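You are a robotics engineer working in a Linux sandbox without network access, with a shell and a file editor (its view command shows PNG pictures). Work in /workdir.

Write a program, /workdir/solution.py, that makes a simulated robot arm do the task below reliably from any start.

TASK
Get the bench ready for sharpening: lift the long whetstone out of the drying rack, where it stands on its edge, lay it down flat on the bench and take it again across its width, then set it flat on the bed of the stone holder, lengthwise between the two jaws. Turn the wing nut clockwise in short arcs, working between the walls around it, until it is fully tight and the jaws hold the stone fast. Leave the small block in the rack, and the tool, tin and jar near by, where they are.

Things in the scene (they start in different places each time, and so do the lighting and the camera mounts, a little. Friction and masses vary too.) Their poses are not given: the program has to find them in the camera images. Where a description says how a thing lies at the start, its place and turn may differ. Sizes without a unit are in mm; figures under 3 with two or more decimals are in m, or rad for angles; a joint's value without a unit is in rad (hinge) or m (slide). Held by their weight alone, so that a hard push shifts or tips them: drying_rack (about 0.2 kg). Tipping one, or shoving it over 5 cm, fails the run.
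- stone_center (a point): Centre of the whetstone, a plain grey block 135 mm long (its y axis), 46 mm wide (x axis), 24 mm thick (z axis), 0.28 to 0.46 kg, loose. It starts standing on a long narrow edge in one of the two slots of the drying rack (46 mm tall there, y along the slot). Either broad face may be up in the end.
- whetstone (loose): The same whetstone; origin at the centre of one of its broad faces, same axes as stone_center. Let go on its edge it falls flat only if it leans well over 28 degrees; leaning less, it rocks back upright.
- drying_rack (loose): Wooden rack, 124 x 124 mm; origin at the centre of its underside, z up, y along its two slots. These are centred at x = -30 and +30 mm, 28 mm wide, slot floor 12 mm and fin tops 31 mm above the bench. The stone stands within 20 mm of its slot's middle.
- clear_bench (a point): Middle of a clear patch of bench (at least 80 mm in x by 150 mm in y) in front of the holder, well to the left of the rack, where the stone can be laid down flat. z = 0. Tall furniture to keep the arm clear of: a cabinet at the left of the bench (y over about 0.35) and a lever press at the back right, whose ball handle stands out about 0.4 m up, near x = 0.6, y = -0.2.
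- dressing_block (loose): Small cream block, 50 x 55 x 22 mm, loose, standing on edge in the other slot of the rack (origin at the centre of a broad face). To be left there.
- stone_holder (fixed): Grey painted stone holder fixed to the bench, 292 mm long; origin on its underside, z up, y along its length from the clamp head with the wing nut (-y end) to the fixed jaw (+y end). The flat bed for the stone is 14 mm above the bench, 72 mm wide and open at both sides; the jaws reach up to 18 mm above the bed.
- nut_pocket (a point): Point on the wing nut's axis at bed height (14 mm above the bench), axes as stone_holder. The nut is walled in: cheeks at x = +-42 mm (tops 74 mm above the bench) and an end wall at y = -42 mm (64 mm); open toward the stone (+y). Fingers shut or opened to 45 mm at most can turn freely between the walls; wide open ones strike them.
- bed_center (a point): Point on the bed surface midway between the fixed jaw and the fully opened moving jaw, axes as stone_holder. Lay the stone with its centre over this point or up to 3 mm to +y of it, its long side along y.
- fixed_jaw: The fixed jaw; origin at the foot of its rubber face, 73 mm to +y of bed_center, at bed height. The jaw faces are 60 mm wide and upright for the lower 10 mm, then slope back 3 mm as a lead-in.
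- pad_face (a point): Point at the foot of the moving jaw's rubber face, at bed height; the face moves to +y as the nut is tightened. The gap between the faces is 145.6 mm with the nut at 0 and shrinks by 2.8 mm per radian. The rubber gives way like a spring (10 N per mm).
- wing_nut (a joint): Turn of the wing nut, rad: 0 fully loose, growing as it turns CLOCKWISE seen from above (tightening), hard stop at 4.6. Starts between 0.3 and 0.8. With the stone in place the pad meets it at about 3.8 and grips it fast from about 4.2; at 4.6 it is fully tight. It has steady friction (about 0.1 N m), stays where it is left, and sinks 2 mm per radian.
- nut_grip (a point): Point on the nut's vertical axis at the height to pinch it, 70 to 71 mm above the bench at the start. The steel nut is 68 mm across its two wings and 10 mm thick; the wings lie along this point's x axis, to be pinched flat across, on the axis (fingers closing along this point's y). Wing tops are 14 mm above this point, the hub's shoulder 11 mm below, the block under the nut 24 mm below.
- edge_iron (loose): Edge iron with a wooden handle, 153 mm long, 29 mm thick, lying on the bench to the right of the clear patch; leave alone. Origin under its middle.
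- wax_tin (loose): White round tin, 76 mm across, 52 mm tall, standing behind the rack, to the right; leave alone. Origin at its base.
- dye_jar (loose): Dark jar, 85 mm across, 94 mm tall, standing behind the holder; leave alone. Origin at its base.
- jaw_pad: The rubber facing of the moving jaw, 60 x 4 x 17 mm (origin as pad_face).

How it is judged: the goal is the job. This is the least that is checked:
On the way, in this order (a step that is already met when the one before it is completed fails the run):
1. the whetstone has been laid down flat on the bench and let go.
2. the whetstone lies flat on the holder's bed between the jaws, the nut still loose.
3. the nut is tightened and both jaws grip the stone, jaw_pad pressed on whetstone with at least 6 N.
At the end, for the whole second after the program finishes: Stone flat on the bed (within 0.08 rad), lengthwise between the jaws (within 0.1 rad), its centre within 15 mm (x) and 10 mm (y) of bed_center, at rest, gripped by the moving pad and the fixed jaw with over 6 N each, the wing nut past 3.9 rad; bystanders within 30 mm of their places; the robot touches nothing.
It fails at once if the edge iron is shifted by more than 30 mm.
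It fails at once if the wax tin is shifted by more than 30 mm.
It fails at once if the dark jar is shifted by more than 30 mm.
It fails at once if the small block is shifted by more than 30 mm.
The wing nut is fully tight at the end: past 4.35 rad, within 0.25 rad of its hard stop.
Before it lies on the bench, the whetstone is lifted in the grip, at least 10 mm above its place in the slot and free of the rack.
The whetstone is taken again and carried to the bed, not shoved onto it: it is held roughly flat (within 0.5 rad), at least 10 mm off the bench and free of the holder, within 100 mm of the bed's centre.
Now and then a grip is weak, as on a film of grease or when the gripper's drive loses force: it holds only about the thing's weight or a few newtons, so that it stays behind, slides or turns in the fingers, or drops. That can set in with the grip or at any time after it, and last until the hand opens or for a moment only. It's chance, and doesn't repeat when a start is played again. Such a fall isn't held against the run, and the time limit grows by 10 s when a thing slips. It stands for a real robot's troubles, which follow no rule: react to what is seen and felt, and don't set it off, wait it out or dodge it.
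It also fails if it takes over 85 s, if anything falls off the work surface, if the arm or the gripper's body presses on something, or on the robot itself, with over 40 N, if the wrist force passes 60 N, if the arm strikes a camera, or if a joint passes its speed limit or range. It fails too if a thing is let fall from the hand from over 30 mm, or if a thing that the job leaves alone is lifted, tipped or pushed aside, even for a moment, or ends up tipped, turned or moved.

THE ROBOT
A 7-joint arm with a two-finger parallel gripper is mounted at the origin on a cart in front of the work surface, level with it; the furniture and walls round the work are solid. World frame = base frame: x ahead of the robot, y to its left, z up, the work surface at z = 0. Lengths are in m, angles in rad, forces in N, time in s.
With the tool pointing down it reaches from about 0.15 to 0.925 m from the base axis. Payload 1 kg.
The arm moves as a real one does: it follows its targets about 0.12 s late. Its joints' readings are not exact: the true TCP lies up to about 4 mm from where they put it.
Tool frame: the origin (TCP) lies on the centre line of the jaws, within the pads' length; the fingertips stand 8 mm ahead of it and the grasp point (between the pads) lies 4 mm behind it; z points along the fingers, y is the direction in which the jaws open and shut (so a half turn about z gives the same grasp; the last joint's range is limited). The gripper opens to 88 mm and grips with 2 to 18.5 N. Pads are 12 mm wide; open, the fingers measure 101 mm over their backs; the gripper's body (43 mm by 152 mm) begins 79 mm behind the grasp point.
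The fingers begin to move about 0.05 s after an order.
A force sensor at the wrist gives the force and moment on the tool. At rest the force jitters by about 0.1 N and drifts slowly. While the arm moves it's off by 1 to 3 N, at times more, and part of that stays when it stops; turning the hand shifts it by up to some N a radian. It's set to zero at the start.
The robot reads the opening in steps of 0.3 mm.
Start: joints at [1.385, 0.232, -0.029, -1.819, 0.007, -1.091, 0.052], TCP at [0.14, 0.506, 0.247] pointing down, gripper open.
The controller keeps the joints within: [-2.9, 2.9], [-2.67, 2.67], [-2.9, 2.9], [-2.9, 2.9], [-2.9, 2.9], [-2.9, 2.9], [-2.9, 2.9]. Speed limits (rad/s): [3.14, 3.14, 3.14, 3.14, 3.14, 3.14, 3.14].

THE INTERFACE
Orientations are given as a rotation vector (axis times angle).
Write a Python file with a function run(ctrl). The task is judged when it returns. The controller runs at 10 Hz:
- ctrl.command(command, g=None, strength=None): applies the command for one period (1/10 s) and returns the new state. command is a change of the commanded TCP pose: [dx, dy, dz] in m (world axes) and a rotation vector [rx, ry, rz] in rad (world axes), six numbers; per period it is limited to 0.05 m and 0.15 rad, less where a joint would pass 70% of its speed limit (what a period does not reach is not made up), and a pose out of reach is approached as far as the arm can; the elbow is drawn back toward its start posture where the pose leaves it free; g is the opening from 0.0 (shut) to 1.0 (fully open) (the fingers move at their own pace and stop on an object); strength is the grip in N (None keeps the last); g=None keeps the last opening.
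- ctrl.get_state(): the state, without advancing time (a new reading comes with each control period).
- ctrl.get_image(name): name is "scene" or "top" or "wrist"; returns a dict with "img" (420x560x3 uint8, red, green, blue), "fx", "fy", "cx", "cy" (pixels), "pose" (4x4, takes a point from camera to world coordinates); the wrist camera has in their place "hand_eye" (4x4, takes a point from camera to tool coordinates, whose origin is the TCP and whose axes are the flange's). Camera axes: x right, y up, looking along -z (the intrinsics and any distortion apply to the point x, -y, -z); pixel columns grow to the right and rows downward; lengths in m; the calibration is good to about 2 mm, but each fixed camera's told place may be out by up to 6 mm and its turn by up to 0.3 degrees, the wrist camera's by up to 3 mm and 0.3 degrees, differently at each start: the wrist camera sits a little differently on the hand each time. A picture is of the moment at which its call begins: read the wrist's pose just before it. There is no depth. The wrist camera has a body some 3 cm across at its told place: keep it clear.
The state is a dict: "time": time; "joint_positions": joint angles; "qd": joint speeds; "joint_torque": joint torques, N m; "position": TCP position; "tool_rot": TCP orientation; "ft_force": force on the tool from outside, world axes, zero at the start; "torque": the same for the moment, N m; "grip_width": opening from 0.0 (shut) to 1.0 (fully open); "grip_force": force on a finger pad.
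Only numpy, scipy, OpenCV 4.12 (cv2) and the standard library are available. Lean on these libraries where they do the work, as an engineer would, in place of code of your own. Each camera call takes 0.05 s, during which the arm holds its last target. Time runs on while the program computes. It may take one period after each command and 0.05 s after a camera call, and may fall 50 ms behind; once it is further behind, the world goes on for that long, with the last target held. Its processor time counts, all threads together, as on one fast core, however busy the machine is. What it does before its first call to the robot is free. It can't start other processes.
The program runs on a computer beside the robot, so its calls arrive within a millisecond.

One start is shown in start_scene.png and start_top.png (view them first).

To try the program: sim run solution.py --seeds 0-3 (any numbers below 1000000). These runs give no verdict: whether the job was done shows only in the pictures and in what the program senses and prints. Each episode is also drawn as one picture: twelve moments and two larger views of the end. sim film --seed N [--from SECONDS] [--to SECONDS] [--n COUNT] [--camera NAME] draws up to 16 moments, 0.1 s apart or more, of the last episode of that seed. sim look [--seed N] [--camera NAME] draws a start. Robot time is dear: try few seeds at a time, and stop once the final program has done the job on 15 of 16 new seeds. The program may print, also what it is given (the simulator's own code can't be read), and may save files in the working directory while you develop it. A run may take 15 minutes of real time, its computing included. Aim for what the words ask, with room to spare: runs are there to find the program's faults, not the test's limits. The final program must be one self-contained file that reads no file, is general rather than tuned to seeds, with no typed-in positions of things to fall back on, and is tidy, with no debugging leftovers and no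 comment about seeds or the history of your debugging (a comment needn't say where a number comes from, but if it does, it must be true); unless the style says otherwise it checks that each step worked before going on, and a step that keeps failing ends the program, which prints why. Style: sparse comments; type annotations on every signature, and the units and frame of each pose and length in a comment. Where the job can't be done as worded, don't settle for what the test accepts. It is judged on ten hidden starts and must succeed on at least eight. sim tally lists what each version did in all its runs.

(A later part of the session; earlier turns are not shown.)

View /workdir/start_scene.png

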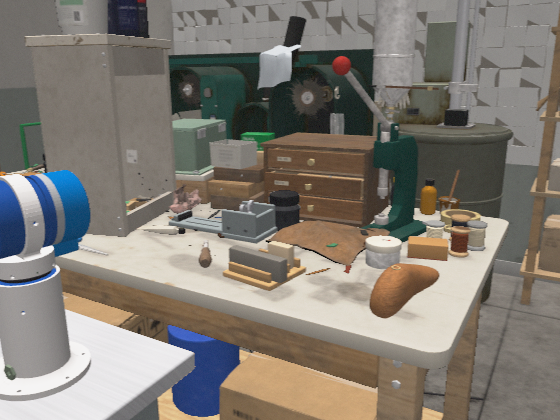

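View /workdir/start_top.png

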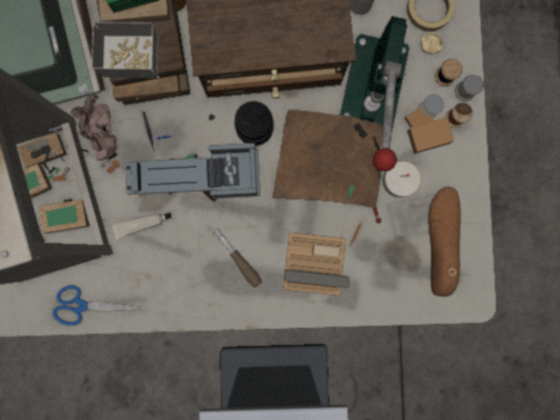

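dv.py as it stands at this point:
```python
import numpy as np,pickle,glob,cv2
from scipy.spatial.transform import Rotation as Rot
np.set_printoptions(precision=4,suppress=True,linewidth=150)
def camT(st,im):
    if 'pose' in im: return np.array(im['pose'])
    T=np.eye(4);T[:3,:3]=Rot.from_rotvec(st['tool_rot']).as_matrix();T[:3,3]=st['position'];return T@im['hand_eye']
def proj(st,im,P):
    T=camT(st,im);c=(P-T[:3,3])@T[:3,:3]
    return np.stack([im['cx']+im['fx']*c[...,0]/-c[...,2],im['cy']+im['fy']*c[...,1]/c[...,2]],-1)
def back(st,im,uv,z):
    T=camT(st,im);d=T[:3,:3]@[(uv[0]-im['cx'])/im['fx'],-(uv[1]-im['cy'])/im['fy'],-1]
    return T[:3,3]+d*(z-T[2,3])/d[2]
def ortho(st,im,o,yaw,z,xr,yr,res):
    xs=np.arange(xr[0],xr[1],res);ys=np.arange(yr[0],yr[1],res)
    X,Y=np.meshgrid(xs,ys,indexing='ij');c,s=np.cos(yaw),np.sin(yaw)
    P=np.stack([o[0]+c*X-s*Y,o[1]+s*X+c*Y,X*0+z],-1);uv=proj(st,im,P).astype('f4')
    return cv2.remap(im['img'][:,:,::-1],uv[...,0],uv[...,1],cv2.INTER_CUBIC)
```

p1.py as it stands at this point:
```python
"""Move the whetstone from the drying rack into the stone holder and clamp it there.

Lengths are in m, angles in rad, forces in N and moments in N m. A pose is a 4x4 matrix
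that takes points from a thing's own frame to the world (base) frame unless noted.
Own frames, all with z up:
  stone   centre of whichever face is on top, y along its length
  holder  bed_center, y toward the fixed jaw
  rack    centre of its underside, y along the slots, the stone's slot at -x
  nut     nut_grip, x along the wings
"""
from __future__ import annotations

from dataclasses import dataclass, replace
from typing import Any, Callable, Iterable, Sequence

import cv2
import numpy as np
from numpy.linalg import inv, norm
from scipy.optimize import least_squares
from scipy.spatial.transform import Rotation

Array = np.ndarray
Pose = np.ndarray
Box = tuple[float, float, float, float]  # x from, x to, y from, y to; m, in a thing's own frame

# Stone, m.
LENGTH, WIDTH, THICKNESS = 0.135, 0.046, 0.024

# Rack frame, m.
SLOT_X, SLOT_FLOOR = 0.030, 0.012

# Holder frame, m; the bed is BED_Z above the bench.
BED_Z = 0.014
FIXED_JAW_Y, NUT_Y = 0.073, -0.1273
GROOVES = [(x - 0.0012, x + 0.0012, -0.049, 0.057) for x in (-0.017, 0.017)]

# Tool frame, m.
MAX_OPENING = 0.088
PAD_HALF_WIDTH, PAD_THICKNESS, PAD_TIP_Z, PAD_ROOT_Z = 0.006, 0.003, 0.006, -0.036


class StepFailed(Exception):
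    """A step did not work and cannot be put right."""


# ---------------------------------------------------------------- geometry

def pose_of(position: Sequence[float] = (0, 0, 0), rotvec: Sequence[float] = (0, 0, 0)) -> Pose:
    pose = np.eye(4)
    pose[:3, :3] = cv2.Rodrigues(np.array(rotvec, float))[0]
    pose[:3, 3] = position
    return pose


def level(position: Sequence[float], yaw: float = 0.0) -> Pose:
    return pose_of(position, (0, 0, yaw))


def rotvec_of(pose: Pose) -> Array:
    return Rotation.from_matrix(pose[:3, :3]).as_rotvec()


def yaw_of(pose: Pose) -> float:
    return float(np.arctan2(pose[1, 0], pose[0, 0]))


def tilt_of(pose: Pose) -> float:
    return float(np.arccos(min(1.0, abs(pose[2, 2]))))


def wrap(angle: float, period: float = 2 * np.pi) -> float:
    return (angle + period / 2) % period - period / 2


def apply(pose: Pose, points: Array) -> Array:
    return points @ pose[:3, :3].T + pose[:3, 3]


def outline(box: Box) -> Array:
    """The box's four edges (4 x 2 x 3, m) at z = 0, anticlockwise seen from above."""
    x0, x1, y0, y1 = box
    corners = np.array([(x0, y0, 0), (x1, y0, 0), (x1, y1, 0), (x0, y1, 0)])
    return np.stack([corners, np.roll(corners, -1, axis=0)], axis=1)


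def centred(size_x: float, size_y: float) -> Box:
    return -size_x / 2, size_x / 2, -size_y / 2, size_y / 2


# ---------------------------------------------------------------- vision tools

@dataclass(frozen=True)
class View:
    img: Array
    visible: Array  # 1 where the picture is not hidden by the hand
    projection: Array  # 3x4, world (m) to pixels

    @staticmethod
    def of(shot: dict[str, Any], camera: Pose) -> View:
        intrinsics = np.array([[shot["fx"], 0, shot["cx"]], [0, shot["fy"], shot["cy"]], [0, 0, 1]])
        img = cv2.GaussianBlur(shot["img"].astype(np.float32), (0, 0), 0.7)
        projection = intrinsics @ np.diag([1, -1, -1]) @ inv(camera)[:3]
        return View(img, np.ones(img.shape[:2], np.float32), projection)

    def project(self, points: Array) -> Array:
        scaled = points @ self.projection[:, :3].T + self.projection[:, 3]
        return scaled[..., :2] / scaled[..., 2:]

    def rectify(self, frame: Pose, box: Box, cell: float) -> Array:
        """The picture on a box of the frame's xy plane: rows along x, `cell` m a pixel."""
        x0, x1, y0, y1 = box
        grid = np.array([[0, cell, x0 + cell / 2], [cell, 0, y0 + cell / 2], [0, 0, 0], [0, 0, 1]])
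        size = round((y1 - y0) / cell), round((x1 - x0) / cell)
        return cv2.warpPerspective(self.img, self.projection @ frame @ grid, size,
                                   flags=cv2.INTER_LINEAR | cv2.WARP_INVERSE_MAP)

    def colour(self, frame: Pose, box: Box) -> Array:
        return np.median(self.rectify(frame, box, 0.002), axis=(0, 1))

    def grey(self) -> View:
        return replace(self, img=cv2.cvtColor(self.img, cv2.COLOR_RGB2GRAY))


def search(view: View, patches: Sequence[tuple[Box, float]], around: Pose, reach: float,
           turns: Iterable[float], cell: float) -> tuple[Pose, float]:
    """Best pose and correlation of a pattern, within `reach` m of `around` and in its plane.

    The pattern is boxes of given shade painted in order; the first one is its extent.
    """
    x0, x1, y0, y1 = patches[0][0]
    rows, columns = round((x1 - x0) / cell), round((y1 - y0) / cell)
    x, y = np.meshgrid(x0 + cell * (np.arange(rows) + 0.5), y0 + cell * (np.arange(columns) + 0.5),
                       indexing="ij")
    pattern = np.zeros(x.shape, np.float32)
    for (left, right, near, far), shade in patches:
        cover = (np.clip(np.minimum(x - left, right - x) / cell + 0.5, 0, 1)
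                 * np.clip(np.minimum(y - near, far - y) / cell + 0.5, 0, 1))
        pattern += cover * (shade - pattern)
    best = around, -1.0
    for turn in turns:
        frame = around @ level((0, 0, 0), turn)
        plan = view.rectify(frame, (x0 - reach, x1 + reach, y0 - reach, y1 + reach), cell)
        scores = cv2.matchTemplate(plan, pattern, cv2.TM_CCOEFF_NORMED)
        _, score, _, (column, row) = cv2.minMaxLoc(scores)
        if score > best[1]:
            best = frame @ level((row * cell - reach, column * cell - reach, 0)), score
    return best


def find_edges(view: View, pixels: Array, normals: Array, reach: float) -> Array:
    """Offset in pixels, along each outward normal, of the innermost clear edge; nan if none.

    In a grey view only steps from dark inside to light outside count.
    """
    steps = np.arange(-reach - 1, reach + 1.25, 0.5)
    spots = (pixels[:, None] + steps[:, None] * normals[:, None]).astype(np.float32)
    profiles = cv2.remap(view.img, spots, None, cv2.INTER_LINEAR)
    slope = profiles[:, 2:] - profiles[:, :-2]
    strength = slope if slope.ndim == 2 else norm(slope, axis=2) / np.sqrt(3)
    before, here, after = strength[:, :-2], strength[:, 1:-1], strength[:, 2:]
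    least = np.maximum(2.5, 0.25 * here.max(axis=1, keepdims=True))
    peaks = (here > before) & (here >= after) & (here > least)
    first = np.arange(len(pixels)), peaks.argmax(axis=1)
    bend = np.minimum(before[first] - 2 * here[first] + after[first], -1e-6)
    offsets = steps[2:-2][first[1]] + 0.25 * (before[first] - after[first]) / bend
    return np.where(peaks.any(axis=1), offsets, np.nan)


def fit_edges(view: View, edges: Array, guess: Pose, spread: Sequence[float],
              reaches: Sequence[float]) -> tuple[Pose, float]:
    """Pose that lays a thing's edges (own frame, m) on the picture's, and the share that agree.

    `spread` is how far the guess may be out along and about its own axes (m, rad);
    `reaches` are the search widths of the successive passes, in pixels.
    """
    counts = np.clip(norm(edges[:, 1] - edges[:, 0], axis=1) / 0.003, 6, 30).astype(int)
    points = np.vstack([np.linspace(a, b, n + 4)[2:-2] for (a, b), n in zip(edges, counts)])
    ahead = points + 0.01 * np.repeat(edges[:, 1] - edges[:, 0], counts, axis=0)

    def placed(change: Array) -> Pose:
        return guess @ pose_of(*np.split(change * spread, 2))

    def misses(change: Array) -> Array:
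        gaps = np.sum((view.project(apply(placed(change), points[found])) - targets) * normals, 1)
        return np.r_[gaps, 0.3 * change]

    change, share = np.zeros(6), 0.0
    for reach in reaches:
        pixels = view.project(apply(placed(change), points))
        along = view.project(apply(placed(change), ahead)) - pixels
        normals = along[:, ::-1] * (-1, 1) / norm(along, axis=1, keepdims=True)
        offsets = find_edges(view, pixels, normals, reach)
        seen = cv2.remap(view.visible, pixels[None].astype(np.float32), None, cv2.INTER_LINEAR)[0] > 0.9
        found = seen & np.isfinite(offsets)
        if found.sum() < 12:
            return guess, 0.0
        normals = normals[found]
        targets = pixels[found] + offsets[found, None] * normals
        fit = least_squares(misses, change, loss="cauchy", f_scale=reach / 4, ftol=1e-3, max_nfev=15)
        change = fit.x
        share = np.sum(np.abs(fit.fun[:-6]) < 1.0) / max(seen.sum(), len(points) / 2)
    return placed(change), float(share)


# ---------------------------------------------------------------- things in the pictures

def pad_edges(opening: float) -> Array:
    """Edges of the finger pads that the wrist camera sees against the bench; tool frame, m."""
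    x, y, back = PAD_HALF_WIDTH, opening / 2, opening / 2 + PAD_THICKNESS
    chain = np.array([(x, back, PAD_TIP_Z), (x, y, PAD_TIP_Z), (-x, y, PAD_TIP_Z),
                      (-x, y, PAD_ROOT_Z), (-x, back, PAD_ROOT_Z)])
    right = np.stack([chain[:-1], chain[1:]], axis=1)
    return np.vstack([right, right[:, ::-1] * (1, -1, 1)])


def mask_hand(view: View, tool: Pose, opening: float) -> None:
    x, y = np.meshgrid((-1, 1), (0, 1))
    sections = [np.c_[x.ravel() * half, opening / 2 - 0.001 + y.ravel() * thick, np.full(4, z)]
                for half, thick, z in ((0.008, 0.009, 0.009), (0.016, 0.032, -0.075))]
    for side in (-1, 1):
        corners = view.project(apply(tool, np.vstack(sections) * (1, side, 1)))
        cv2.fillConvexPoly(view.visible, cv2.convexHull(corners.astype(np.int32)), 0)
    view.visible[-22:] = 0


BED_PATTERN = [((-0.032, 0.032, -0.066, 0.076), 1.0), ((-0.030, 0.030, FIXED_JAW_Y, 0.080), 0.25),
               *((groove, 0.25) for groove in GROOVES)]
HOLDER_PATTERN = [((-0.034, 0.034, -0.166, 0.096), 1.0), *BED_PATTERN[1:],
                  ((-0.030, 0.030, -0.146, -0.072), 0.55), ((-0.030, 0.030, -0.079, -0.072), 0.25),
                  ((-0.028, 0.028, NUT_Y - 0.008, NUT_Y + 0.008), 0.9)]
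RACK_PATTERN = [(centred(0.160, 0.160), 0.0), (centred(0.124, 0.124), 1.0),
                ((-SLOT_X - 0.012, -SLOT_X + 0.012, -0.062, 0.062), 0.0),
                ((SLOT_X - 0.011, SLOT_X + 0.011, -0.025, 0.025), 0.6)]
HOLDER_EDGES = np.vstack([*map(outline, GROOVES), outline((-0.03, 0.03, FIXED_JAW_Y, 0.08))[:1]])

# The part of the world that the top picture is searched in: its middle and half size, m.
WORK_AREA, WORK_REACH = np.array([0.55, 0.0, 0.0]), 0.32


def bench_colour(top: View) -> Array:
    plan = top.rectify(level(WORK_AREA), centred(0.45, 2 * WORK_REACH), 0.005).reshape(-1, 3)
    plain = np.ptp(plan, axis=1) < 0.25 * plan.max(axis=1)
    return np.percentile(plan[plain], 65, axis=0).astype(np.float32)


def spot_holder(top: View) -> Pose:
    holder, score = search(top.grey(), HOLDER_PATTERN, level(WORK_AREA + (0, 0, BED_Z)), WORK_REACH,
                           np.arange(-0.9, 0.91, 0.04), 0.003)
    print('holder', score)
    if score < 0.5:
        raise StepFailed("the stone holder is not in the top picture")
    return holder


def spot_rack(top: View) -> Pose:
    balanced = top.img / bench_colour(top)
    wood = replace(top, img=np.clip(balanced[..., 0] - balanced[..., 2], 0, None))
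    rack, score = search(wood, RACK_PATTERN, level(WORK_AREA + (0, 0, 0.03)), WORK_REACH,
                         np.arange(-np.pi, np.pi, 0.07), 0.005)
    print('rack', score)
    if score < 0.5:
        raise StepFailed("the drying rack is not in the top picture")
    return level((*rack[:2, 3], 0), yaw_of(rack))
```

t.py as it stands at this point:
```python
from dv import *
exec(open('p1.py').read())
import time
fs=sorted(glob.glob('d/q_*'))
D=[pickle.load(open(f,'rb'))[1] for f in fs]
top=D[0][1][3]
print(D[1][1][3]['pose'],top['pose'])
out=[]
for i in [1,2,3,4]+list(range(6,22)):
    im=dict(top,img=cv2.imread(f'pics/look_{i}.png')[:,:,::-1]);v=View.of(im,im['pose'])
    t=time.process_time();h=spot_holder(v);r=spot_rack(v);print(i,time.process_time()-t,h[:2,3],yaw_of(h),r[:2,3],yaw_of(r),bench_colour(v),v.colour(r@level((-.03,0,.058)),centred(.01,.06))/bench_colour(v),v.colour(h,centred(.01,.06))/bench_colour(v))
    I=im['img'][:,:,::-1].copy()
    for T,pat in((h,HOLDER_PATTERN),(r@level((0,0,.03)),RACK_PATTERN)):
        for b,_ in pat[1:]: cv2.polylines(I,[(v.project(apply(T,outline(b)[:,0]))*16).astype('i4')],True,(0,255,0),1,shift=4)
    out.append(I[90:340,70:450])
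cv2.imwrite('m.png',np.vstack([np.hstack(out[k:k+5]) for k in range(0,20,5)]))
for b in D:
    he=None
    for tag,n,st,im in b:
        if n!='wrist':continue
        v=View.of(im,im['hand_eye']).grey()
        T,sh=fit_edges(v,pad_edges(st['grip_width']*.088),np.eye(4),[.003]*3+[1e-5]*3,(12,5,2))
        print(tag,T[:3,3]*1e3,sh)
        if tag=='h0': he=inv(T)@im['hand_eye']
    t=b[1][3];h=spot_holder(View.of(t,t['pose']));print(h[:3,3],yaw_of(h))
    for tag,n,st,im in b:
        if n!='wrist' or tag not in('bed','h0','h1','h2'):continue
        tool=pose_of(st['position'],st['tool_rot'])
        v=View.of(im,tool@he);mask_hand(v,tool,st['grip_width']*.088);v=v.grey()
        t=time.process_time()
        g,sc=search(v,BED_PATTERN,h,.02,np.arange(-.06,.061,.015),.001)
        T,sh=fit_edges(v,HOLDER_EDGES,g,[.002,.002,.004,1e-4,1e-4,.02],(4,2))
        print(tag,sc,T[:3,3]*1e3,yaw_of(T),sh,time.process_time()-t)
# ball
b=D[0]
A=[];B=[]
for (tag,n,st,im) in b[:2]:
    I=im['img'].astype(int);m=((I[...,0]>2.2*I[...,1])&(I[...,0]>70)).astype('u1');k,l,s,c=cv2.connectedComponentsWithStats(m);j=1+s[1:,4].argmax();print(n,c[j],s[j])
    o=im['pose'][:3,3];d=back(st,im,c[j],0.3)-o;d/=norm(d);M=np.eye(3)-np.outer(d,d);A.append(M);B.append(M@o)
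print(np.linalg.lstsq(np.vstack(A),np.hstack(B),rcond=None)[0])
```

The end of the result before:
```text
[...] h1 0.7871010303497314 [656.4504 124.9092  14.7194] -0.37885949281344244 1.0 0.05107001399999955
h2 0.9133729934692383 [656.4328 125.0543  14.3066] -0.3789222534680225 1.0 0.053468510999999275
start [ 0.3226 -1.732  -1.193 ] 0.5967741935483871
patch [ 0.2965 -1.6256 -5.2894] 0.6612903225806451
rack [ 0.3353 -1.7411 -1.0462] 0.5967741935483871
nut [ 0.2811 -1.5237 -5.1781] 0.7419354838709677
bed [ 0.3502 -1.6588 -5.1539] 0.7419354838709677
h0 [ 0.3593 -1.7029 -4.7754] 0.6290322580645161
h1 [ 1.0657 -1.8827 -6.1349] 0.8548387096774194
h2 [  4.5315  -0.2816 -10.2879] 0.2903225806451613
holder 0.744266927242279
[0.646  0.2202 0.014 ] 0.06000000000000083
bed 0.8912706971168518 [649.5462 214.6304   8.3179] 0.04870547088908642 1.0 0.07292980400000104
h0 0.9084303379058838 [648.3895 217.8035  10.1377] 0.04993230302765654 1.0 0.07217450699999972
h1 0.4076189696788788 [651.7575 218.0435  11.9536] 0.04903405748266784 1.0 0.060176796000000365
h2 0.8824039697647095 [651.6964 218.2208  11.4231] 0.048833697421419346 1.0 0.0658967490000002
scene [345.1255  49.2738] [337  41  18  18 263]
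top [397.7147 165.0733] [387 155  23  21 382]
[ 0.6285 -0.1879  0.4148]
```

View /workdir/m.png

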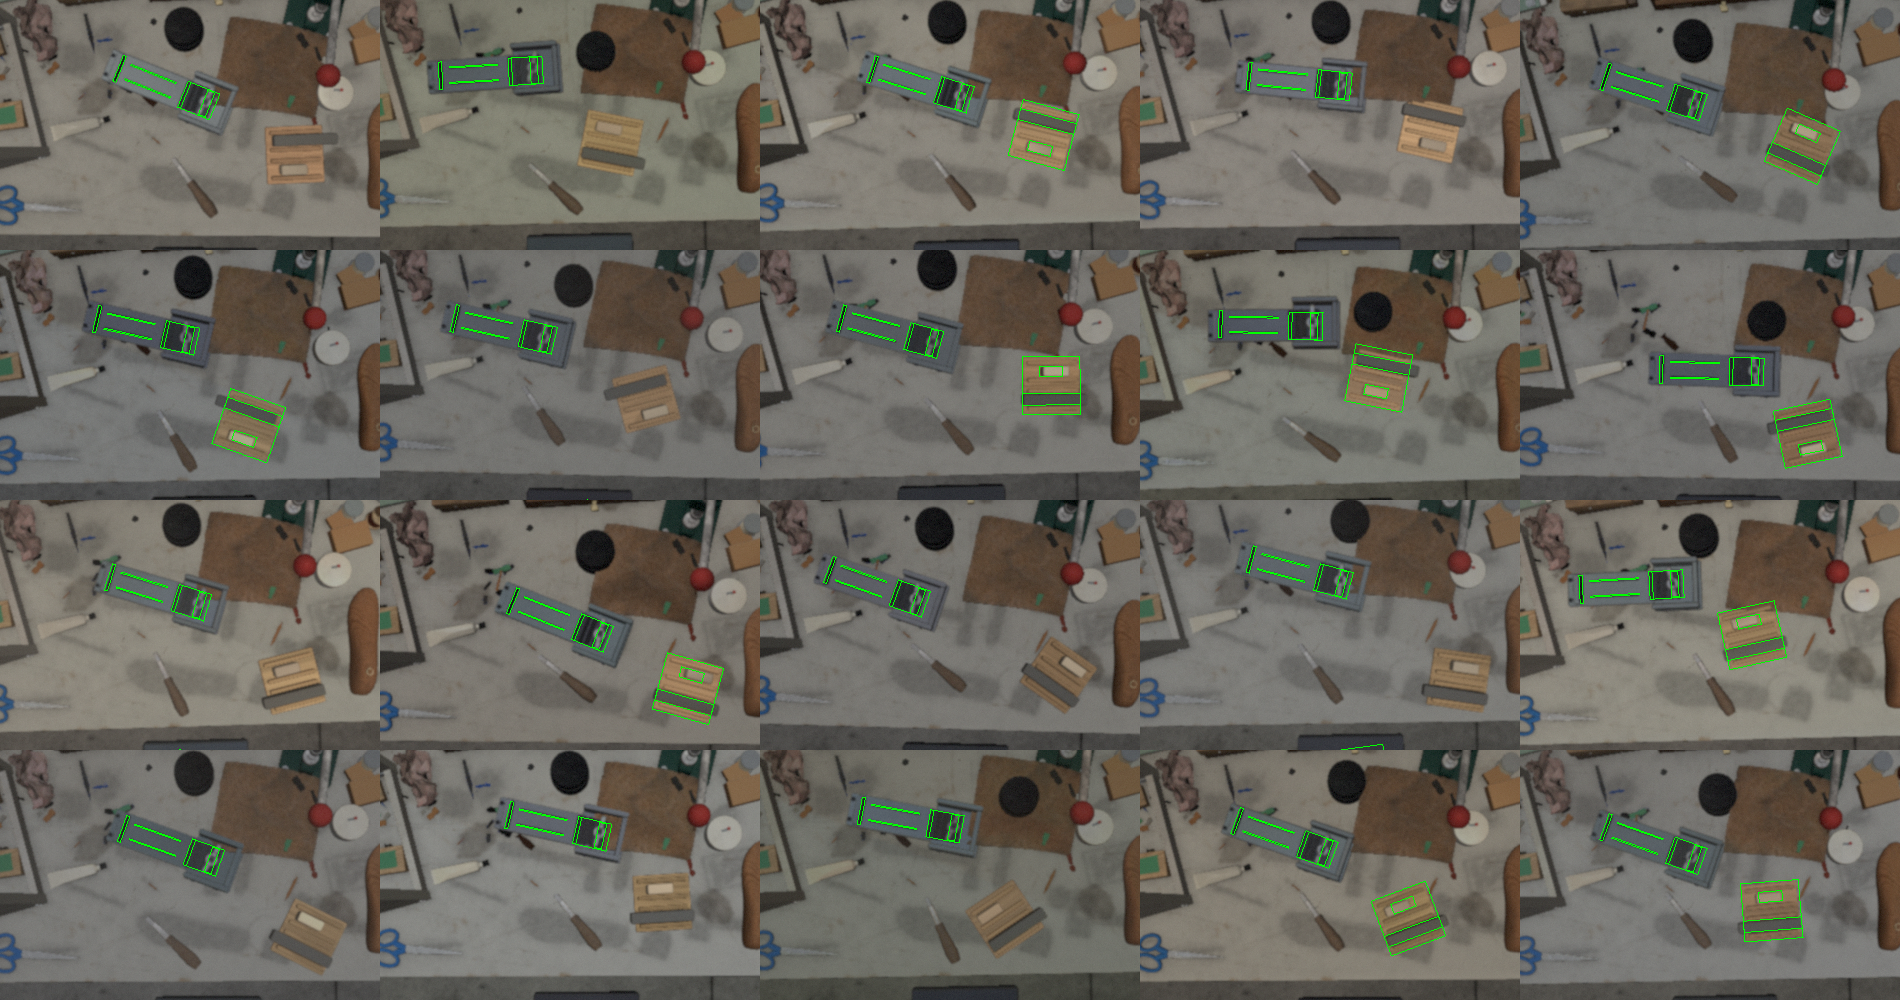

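```bash
cd /workdir; cat > t.py <<'E'
from dv import *
exec(open('p1.py').read())
fs=sorted(glob.glob('d/q_*'))
D=[pickle.load(open(f,'rb'))[1] for f in fs]
# measured edge points of holder in each view
def samples(edges,n=12): 
    return np.vstack([np.linspace(a,b,n+4)[2:-2] for a,b in edges]),np.repeat(edges[:,1]-edges[:,0],n,0)
def meas(v,T,edges,reach):
    p,d=samples(edges);px=v.project(apply(T,p));al=v.project(apply(T,p+.01*d))-px;n=al[:,::-1]*(-1,1)/norm(al,axis=1,keepdims=True)
    o=find_edges(v,px,n,reach);ok=np.isfinite(o)&(cv2.remap(v.visible,px[None].astype('f4'),None,1)[0]>.9)
    return ok,(px+o[:,None]*n)[ok],n[ok]
def pads(op,g):
    x0,x1,dy,zt,zr=g;y=op/2+dy;back=y+.003
    c=np.array([(x0,back,zt),(x0,y,zt),(x1,y,zt),(x1,y,zr),(x1,back,zr)]);r=np.stack([c[:-1],c[1:]],1)
    return np.vstack([r,r[:,::-1]*(1,-1,1)])
obs=[];H=[]
for k,b in enumerate(D):
    t=b[1][3];h=spot_holder(View.of(t,t['pose']));H.append(h)
    for tag,n,st,im in b:
        if n!='wrist' or tag not in('bed','h0','h2','nut'):continue
        tool=pose_of(st['position'],st['tool_rot']);v=View.of(im,tool@im['hand_eye']);mask_hand(v,tool,st['grip_width']*.088);v=v.grey()
        if tag=='nut': continue
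        g,sc=search(v,BED_PATTERN,h,.02,np.arange(-.06,.061,.015),.001)
        T,sh=fit_edges(v,HOLDER_EDGES,g,[.002,.002,.004,1e-4,1e-4,.02],(4,2));print(k,tag,T[:3,3]*1e3,yaw_of(T),sh)
        obs.append((k,tool,im,meas(v,T,HOLDER_EDGES,2)))
# finger corner picks from the enlarged picture (4.5x, offset 160,250)
pick={0:[(343,116),(347,218),(273,587),(1360,113),(1343,207),(1655,583)],1:[(311,873-765),(315,980-765),(228,1341-765),(1327,872-765),(1310,965-765),(1606,1340-765)]}
im=obs[0][2]
def V(cam,f): return View.of(dict(im,img=np.zeros((2,2,3)),fx=im['fx']*f,fy=im['fy']*f),cam)
def res(x,show=False):
    r=[];he=[pose_of(x[6*k:6*k+3]*1e-3)@im['hand_eye']@pose_of((0,0,0),x[6*k+3:6*k+6]*1e-3) for k in range(2)]
    f=1+x[20]/100
    for k,tool,_,(ok,tg,n) in obs:
        T=H[k]@level(x[12+4*k:15+4*k]*1e-3,x[15+4*k]*1e-3)
        r.append(np.sum((V(tool@he[k],f).project(apply(T,samples(HOLDER_EDGES)[0][ok]))-tg)*n,1)*.3)
    x0,x1,dy,zt,zr=x[21:26]*1e-3
    for k in pick:
        P=np.array([(a,s*(.04406+dy),z) for s in(-1,1) for a,z in((x0,zt),(x1,zt),(x1,zr))])
        r.append((V(he[k],f).project(P)-(np.array(pick[k])/4.5-.5+[160,250])).ravel())
    if show: print([np.round(np.std(a),2) for a in r],r[-1],r[-2])
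    r+= [x[[0,1,2,6,7,8]]/2*.5,x[[3,4,5,9,10,11]]/3*.5,[x[20]*.5,(x[21]+x[22])*2,x[23]*2,(x[24]-7)*.3]]
    return np.concatenate(r)
x=np.zeros(26);x[21:]=[6,-6,0,6,-36]
x=least_squares(res,x).x;res(x,1);print(x[:12].reshape(2,6),x[12:20],x[20:],sep='\n')
E
python3 t.py
```

```text
holder 0.792198896408081
0 bed [653.8746 118.6309  13.0251] -0.3805344375606923 0.8658536585365854
0 h0 [652.675  122.9052  13.3413] -0.37905324838383 1.0
0 h2 [655.168  124.9757  15.6221] -0.3792353747934401 1.0
holder 0.744266927242279
1 bed [647.8887 215.1607  13.148 ] 0.048482154792153356 1.0
1 h0 [648.934  219.4538  14.9113] 0.05008830490390835 1.0
1 h2 [653.3624 217.8809  15.8192] 0.04884651473217846 1.0
[np.float64(0.39), np.float64(0.15), np.float64(0.14), np.float64(0.11), np.float64(0.08), np.float64(0.14), np.float64(0.55), np.float64(0.69)] [-0.0308  0.1466 -0.0283 -1.308  -0.2883  0.1967 -0.8419  0.0238 -0.0323  1.6101  0.5007 -0.5447] [-0.0345 -0.065  -0.1913 -0.3687 -0.0231  0.1724 -0.9573  0.1413 -0.3004  1.493   0.1221 -0.415 ]
[[  1.0869  -2.9078   0.4865   0.3436 -10.9353  -1.8841]
 [  0.7703   0.6335   0.0492  -0.4378  -6.5617  -2.1688]]
[ -3.2206   1.5854   3.5346  -0.1967   4.3287  -3.5589   2.861  -11.0033]
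[ -1.1207   5.0527  -4.7698   0.3574   5.0598 -41.9234]
```

```bash
cd /workdir; cat >> t.py <<'E'
he=[pose_of(x[6*k:6*k+3]*1e-3)@im['hand_eye']@pose_of((0,0,0),x[6*k+3:6*k+6]*1e-3) for k in range(2)]
def pads(op,g):
    x0,x1,x2,dy,dy2,zt,zr=g*1e-3;y=op/2+dy;y2=op/2+dy2
    c=np.array([(x0,y+.003,zt),(x0,y,zt),(x1,y,zt),(x2,y2,zr),(x2,y2+.003,zr)]);r=np.stack([c[:-1],c[1:]],1)
    return np.vstack([r,r[:,::-1]*(1,-1,1)])
g=np.array([5,-5,-5,.3,.3,5,-42.]);f=1+x[20]/100;dl=np.zeros(12)
for it in range(3):
  O=[]
  for k,b in enumerate(D):
    for tag,n,st,i2 in b:
        if n=='wrist' and tag in('h0','bed','rack','h1'):
            v=View.of(dict(i2,fx=i2['fx']*f,fy=i2['fy']*f),he[k]).grey();op=st['grip_width']*.088
            O.append((k,v,op,meas(v,pose_of(dl[6*k:6*k+3]*1e-3,dl[6*k+3:6*k+6]*1e-3),pads(op,g),3)))
  def r2(p):
    return np.concatenate([np.sum((v.project(apply(pose_of(p[7+6*k:10+6*k]*1e-3,p[10+6*k:13+6*k]*1e-3),samples(pads(op,p[:7]))[0][ok]))-tg)*n,1) for k,v,op,(ok,tg,n) in O]+[p[7:]*np.tile([3,3,3,.3,.3,.3],2)])
  s=least_squares(r2,np.r_[g,dl],loss='cauchy',f_scale=.5);g=s.x[:7];dl=s.x[7:];print(g,dl,np.median(abs(s.fun)))
rows=[]
for k,v,op,_ in O[2::4]:
    I=cv2.cvtColor(cv2.resize(cv2.convertScaleAbs(v.img[250:420,160:560],alpha=1.7),None,fx=4.5,fy=4.5,interpolation=cv2.INTER_CUBIC),cv2.COLOR_GRAY2BGR)
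    for e in pads(op,g):
        u=(v.project(apply(pose_of(dl[6*k:6*k+3]*1e-3,dl[6*k+3:6*k+6]*1e-3),e))-[160,250]+.5)*4.5;cv2.line(I,tuple(u[0].astype(int)),tuple(u[1].astype(int)),(0,0,255))
    rows.append(I)
cv2.imwrite('m0.png',np.vstack(rows))
E
python3 t.py | tail -3
```

View /workdir/m0.png

```text
[  5.3652  -4.6086  -4.793    0.1593   0.1248   4.4947 -42.3054] [ 0.0329 -0.0767 -0.0367 -2.1912 -0.135  -1.865  -0.0331 -0.1841  0.037  -1.4485  0.2569  0.0717] 0.15645849743804452
[  5.3691  -4.6622  -4.6877   0.1688   0.0826   4.5039 -42.4256] [ 0.0203 -0.0723 -0.0254 -2.7604 -0.5874 -1.5761 -0.0204 -0.191   0.0258 -2.1691  0.7572 -0.482 ] 0.16741629365734761
[  5.3931  -4.6097  -4.7384   0.1569   0.1177   4.4444 -42.3765] [ 0.0269 -0.08   -0.0588 -2.0899 -0.6378 -1.4229 -0.0269 -0.1977  0.0592 -1.6748  0.8316 -0.3421] 0.17713343938020706
```

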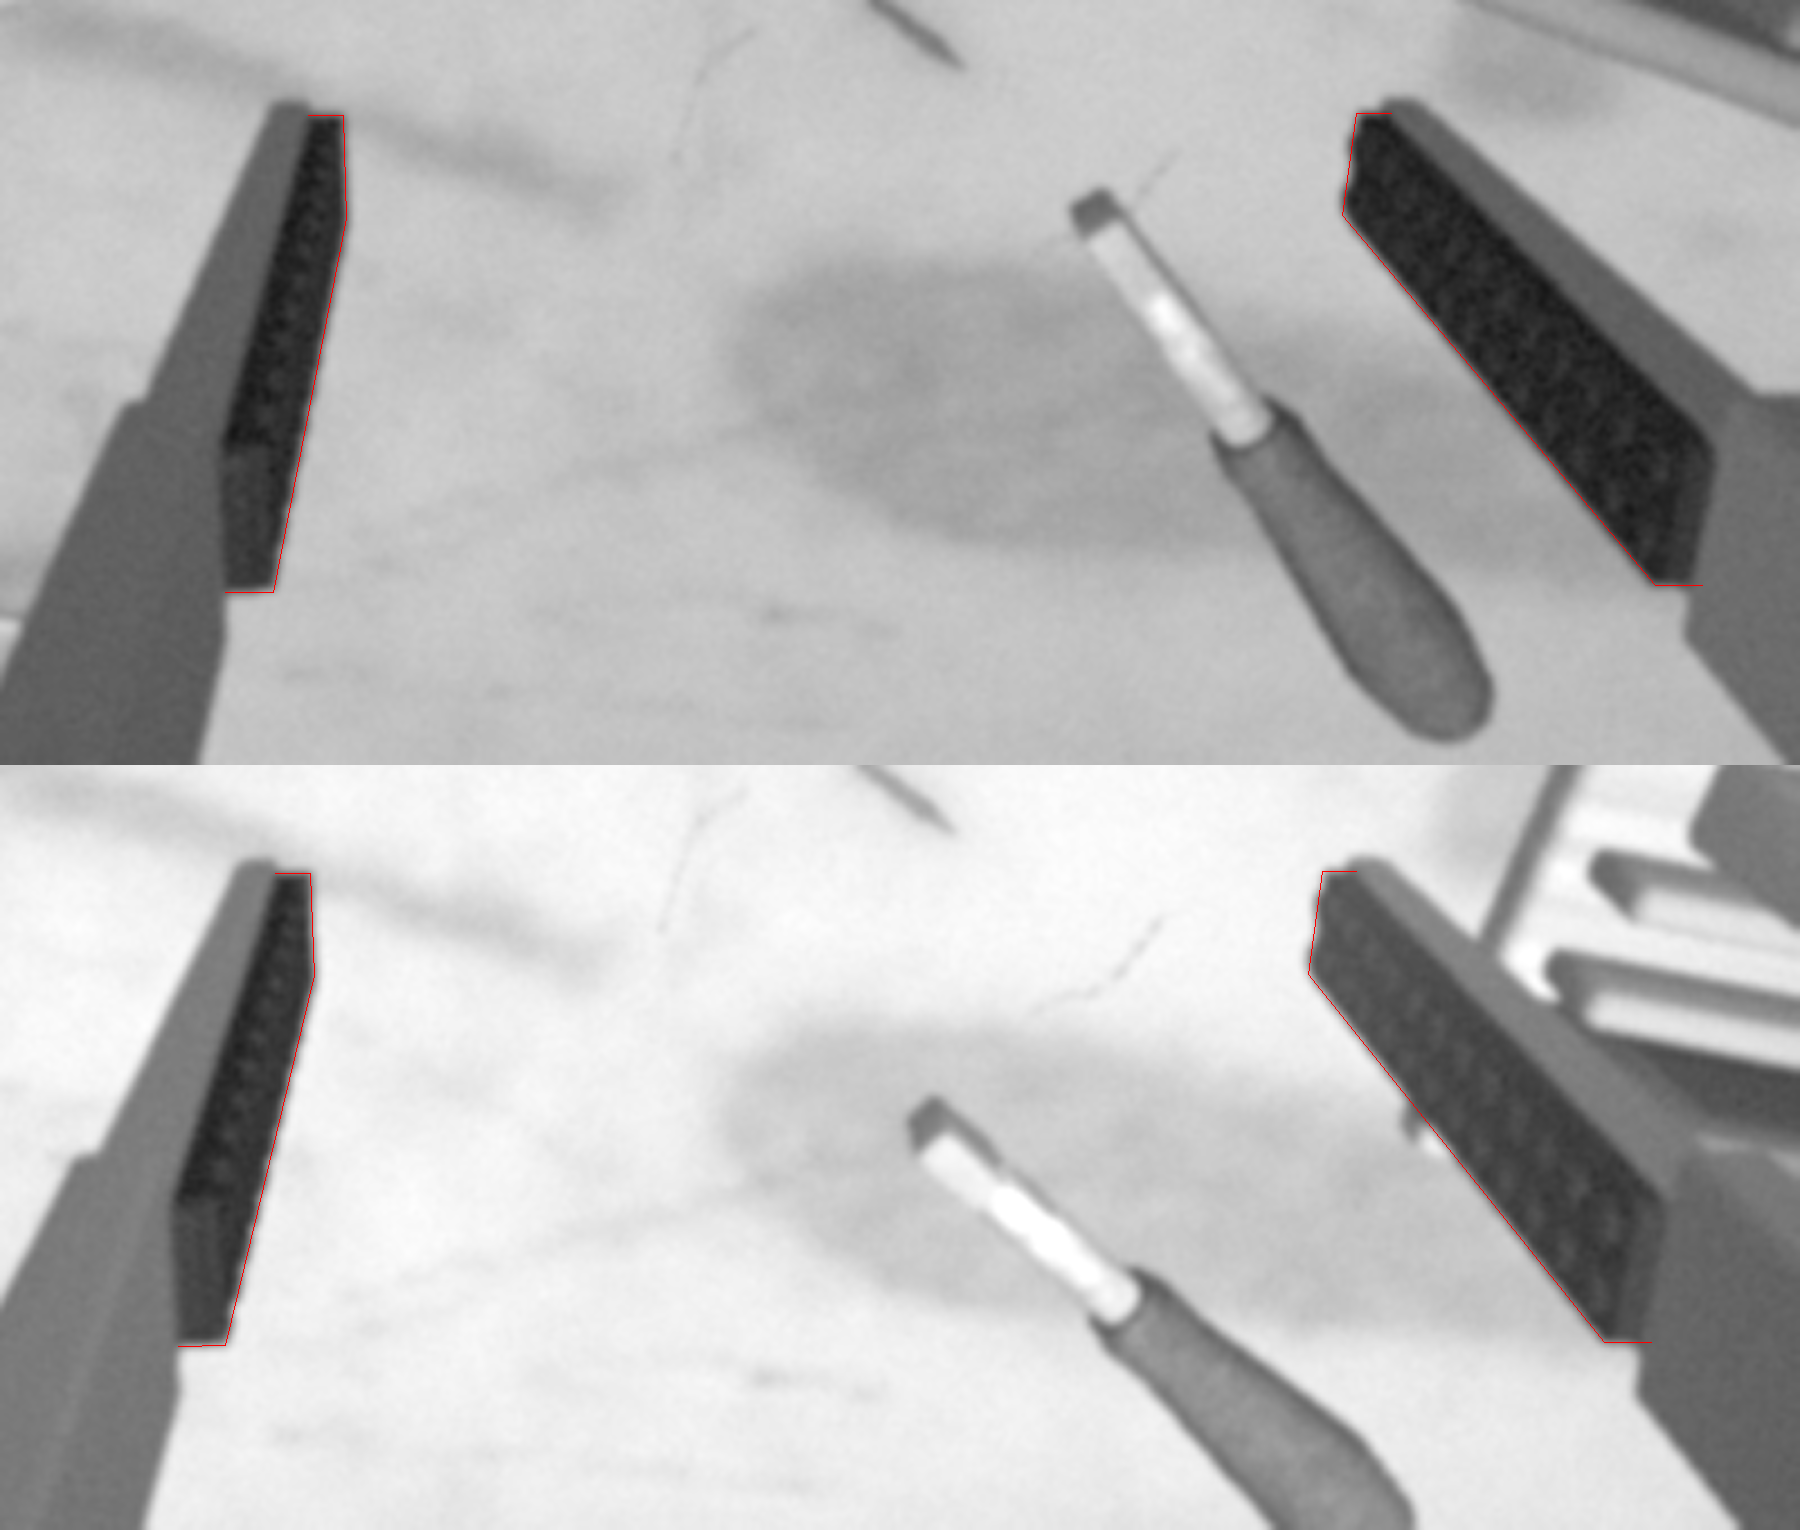

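```bash
cd /workdir; python3 - <<'E'
s=open('p1.py').read()
s=s.replace("0.006, 0.003, 0.006, -0.036","0.005, 0.003, 0.006, -0.0412")
s=s.replace("np.clip(balanced[..., 0] - balanced[..., 2], 0, None)","balanced[..., 0] - balanced[..., 2]")
open('p1.py','w').write(s)
E
cat > t2.py <<'E'
from dv import *
exec(open('p1.py').read())
fs=sorted(glob.glob('d/q_*'))
D=[pickle.load(open(f,'rb'))[1] for f in fs]
top=D[0][1][3]
for i in [1,2,3,4]+list(range(6,22)):
    im=dict(top,img=cv2.imread(f'pics/look_{i}.png')[:,:,::-1]);v=View.of(im,im['pose'])
    r=spot_rack(v);print(r[:2,3],yaw_of(r))
for rs in (1e-5,.004,.01):
 for b in D:
    he=None
    for tag,n,st,im in b:
        if n!='wrist' or tag=='h2':continue
        v=View.of(im,im['hand_eye']).grey()
        T,sh=fit_edges(v,pad_edges(st['grip_width']*.088),np.eye(4),[.003]*3+[rs]*3,(12,5,2))
        print(tag,T[:3,3]*1e3,rotvec_of(T)*1e3,round(sh,2))
        if tag=='bed': he=inv(T)@im['hand_eye']
    t=b[1][3];h=spot_holder(View.of(t,t['pose']))
    for tag,n,st,im in b:
        if n!='wrist' or tag not in('bed','h0','h2'):continue
        tool=pose_of(st['position'],st['tool_rot'])
        v=View.of(im,tool@he);mask_hand(v,tool,st['grip_width']*.088);v=v.grey()
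        g,sc=search(v,BED_PATTERN,h,.02,np.arange(-.06,.061,.015),.001)
        T,sh=fit_edges(v,HOLDER_EDGES,g,[.002,.002,.004,1e-4,1e-4,.02],(4,2))
        print('   ',tag,T[:3,3]*1e3,yaw_of(T),sh)
E
python3 t2.py
```

```text
rack 0.9145771265029907
[ 0.5  -0.19] -3.141592653589793
rack 0.979458212852478
[ 0.5243 -0.0509] -0.20159265358979983
rack 0.9012321829795837
[ 0.5422 -0.1636] 2.878407346410193
rack 0.8902715444564819
[ 0.5557 -0.1794] 2.9484073464101925
rack 0.8889833092689514
[ 0.5181 -0.1606] -0.41159265358979935
rack 0.9633309841156006
[ 0.4557 -0.0891] 2.8084073464101937
rack 0.947544276714325
[ 0.5131 -0.1251] -2.8615926535897938
rack 0.9647926688194275
[ 0.5415 -0.1801] 0.00840734641019969
rack 0.7975465059280396
[ 0.5571 -0.0676] 2.9484073464101925
rack 0.9578829407691956
[ 0.4384 -0.172 ] -2.9315926535897936
rack 0.9380442500114441
[ 0.4426 -0.1831] 0.28840734641019905
rack 0.9425573945045471
[ 0.4278 -0.2151] -0.27159265358979967
rack 0.9367626905441284
[ 0.4573 -0.1981] -0.6215926535897989
rack 0.9526464343070984
[ 0.4451 -0.2388] -0.20159265358979983
rack 0.8588812351226807
[ 0.5413 -0.0531] 0.2184073464101992
rack 0.9630159735679626
[ 0.4321 -0.2148] -0.4815926535897992
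rack 0.9356135129928589
[ 0.5063 -0.1604] 0.00840734641019969
rack 0.9390747547149658
[ 0.4666 -0.0806] 0.6384073464101984
rack 0.9439682364463806
[ 0.4709 -0.1311] 0.3584073464101988
rack 0.9501455426216125
[ 0.4873 -0.0952] 0.07840734641019954
start [-1.0833  1.3067 -0.1323] [ 0.0007  0.     -0.0008] 0.88
patch [-0.9674  1.2458 -0.2508] [ 0.0007 -0.     -0.0007] 0.76
rack [-0.971   1.2214 -0.4888] [ 0.0008 -0.     -0.0008] 0.85
nut [-1.0012  1.2791 -0.2726] [ 0.0007 -0.     -0.0007] 0.82
bed [-1.1133  1.199  -0.6496] [ 0.0006  0.     -0.0006] 0.79
h0 [-0.9873  1.2618 -0.2384] [ 0.0006 -0.     -0.0007] 0.8
h1 [-1.1519  1.5419 -0.2812] [ 0.0003  0.     -0.0003] 0.89
holder 0.792198896408081
    bed [652.6651 119.7484  12.3857] -0.3804848444063747 0.8658536585365854
    h0 [653.7672 124.1018  12.592 ] -0.3790264943711026 1.0
    h2 [656.3641 123.8842  14.9217] -0.3790561947411393 1.0
start [-0.6418 -1.7028 -0.0781] [ 0.0006  0.0001 -0.0006] 0.94
patch [-0.6625 -1.7301 -0.1902] [ 0.0007 -0.     -0.0007] 0.86
rack [-0.6683 -1.7145 -0.0959] [ 0.0007 -0.     -0.0008] 0.91
nut [-0.6393 -1.6754 -0.1426] [ 0.0007 -0.     -0.0007] 0.85
bed [-0.6505 -1.7247 -0.1505] [ 0.0006 -0.     -0.0007] 0.89
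h0 [-0.6576 -1.7175 -0.1232] [ 0.0007 -0.     -0.0007] 0.92
h1 [-0.3264 -1.8248 -0.5614] [ 0.0002 -0.0002 -0.0002] 0.98
holder 0.744266927242279
    bed [649.6152 215.8094  12.9444] 0.04855710605880708 1.0
    h0 [649.5639 217.722   14.662 ] 0.04989956645399583 1.0
    h2 [651.6328 217.2076  15.6931] 0.04863964800736876 0.9878048780487805
start [-1.1173  1.1998 -0.2246] [ 5.7573  0.421  -1.2256] 1.0
patch [-1.0788  1.1387 -0.3877] [ 5.9647 -2.4013 -1.5642] 0.98
rack [-1.1181  1.103  -0.3584] [ 5.3245 -1.1023 -3.1219] 1.0
nut [-1.0617  1.1496 -0.4348] [ 6.1994 -1.7163 -1.4432] 1.0
bed [-1.9124  0.7094 -1.9919] [  17.4652 -112.1176  -40.8332] 0.65
h0 [-1.0966  1.1326 -0.3716] [ 5.5136 -1.0755 -2.0812] 1.0
h1 [-1.2525  1.5127 -0.0891] [ 4.9465  1.2531 -1.3222] 0.91
holder 0.792198896408081
    bed [653.2078 133.9346   3.3202] -0.46096348946691035 0.8170731707317073
    h0 [674.0467 117.5312  18.8586] -0.4211695568246217 0.9634146341463414
    h2 [651.6699 102.289   11.6646] -0.4298239300117987 0.8902439024390244
start [-0.6417 -1.7583  0.0249] [ 2.4685  2.8216 -1.531 ] 0.98
patch [-0.6638 -1.8181  0.0215] [ 4.5416  1.0082 -1.5864] 0.97
rack [-0.6568 -1.8126  0.024 ] [ 3.3417  0.5572 -1.9874] 0.98
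nut [-0.6478 -1.7299  0.0415] [ 8.7404 -0.1966  1.1323] 0.97
bed [-0.6497 -1.8354  0.0153] [ 3.6201  0.16   -1.9191] 0.98
h0 [-0.634  -1.8184  0.0675] [ 3.782   1.8166 -1.9182] 0.97
h1 [-0.3453 -1.8804 -0.6697] [ 2.07   -4.2664 -2.1535] 0.98
holder 0.744266927242279
    bed [650.2529 215.7421  13.2325] 0.04653956825278553 1.0
    h0 [649.6285 216.8174  14.5715] 0.047932253184495954 1.0
    h2 [651.1623 217.2448  15.6523] 0.04674921423699762 1.0
start [-1.0727  1.202  -0.2731] [ 6.7418  0.6003 -0.4031] 1.0
patch [-1.0897  1.1409 -0.3709] [ 6.4229 -2.1609 -1.3462] 0.98
rack [-1.1211  1.1098 -0.3434] [ 5.5532 -0.9163 -3.0804] 0.98
nut [-1.0277  1.1292 -0.4971] [ 7.2441 -1.282  -1.4844] 1.0
bed [-1.8839  0.7036 -2.0658] [  18.8122 -113.1711  -39.9182] 0.68
h0 [-1.1102  1.1338 -0.3628] [ 5.5063 -1.281  -2.183 ] 1.0
h1 [-1.2696  1.5121 -0.0451] [ 5.5422  1.8671 -1.1735] 0.91
holder 0.792198896408081
    bed [653.4047 134.1157   3.3918] -0.46081701021930555 0.8109756097560976
    h0 [674.2344 117.3464  19.0762] -0.4203581652991882 0.9634146341463414
    h2 [651.4568 102.1862  11.4416] -0.429094861555173 0.8902439024390244
start [-0.6246 -1.7577  0.0177] [ 2.6737  3.0501 -1.2636] 0.98
patch [-0.665  -1.806   0.0208] [ 4.5805  0.8568 -1.4655] 0.97
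rack [-0.6562 -1.8165  0.0396] [ 3.3575  0.6982 -2.178 ] 0.98
nut [-0.6356 -1.7321 -0.0183] [ 8.2133 -0.4909  1.4134] 0.98
bed [-0.6664 -1.8262  0.051 ] [ 3.7519  0.2917 -2.0456] 0.98
h0 [-0.6314 -1.8256  0.0746] [ 4.0198  1.9424 -1.8375] 0.97
h1 [-0.3348 -1.8816 -0.7058] [ 1.9943 -4.7893 -2.2053] 0.98
holder 0.744266927242279
    bed [650.2626 215.7375  13.2696] 0.04640917966718036 1.0
    h0 [649.6136 216.7909  14.48  ] 0.047643230391181485 1.0
    h2 [651.1724 217.2642  15.6435] 0.046504822482791766 1.0
```

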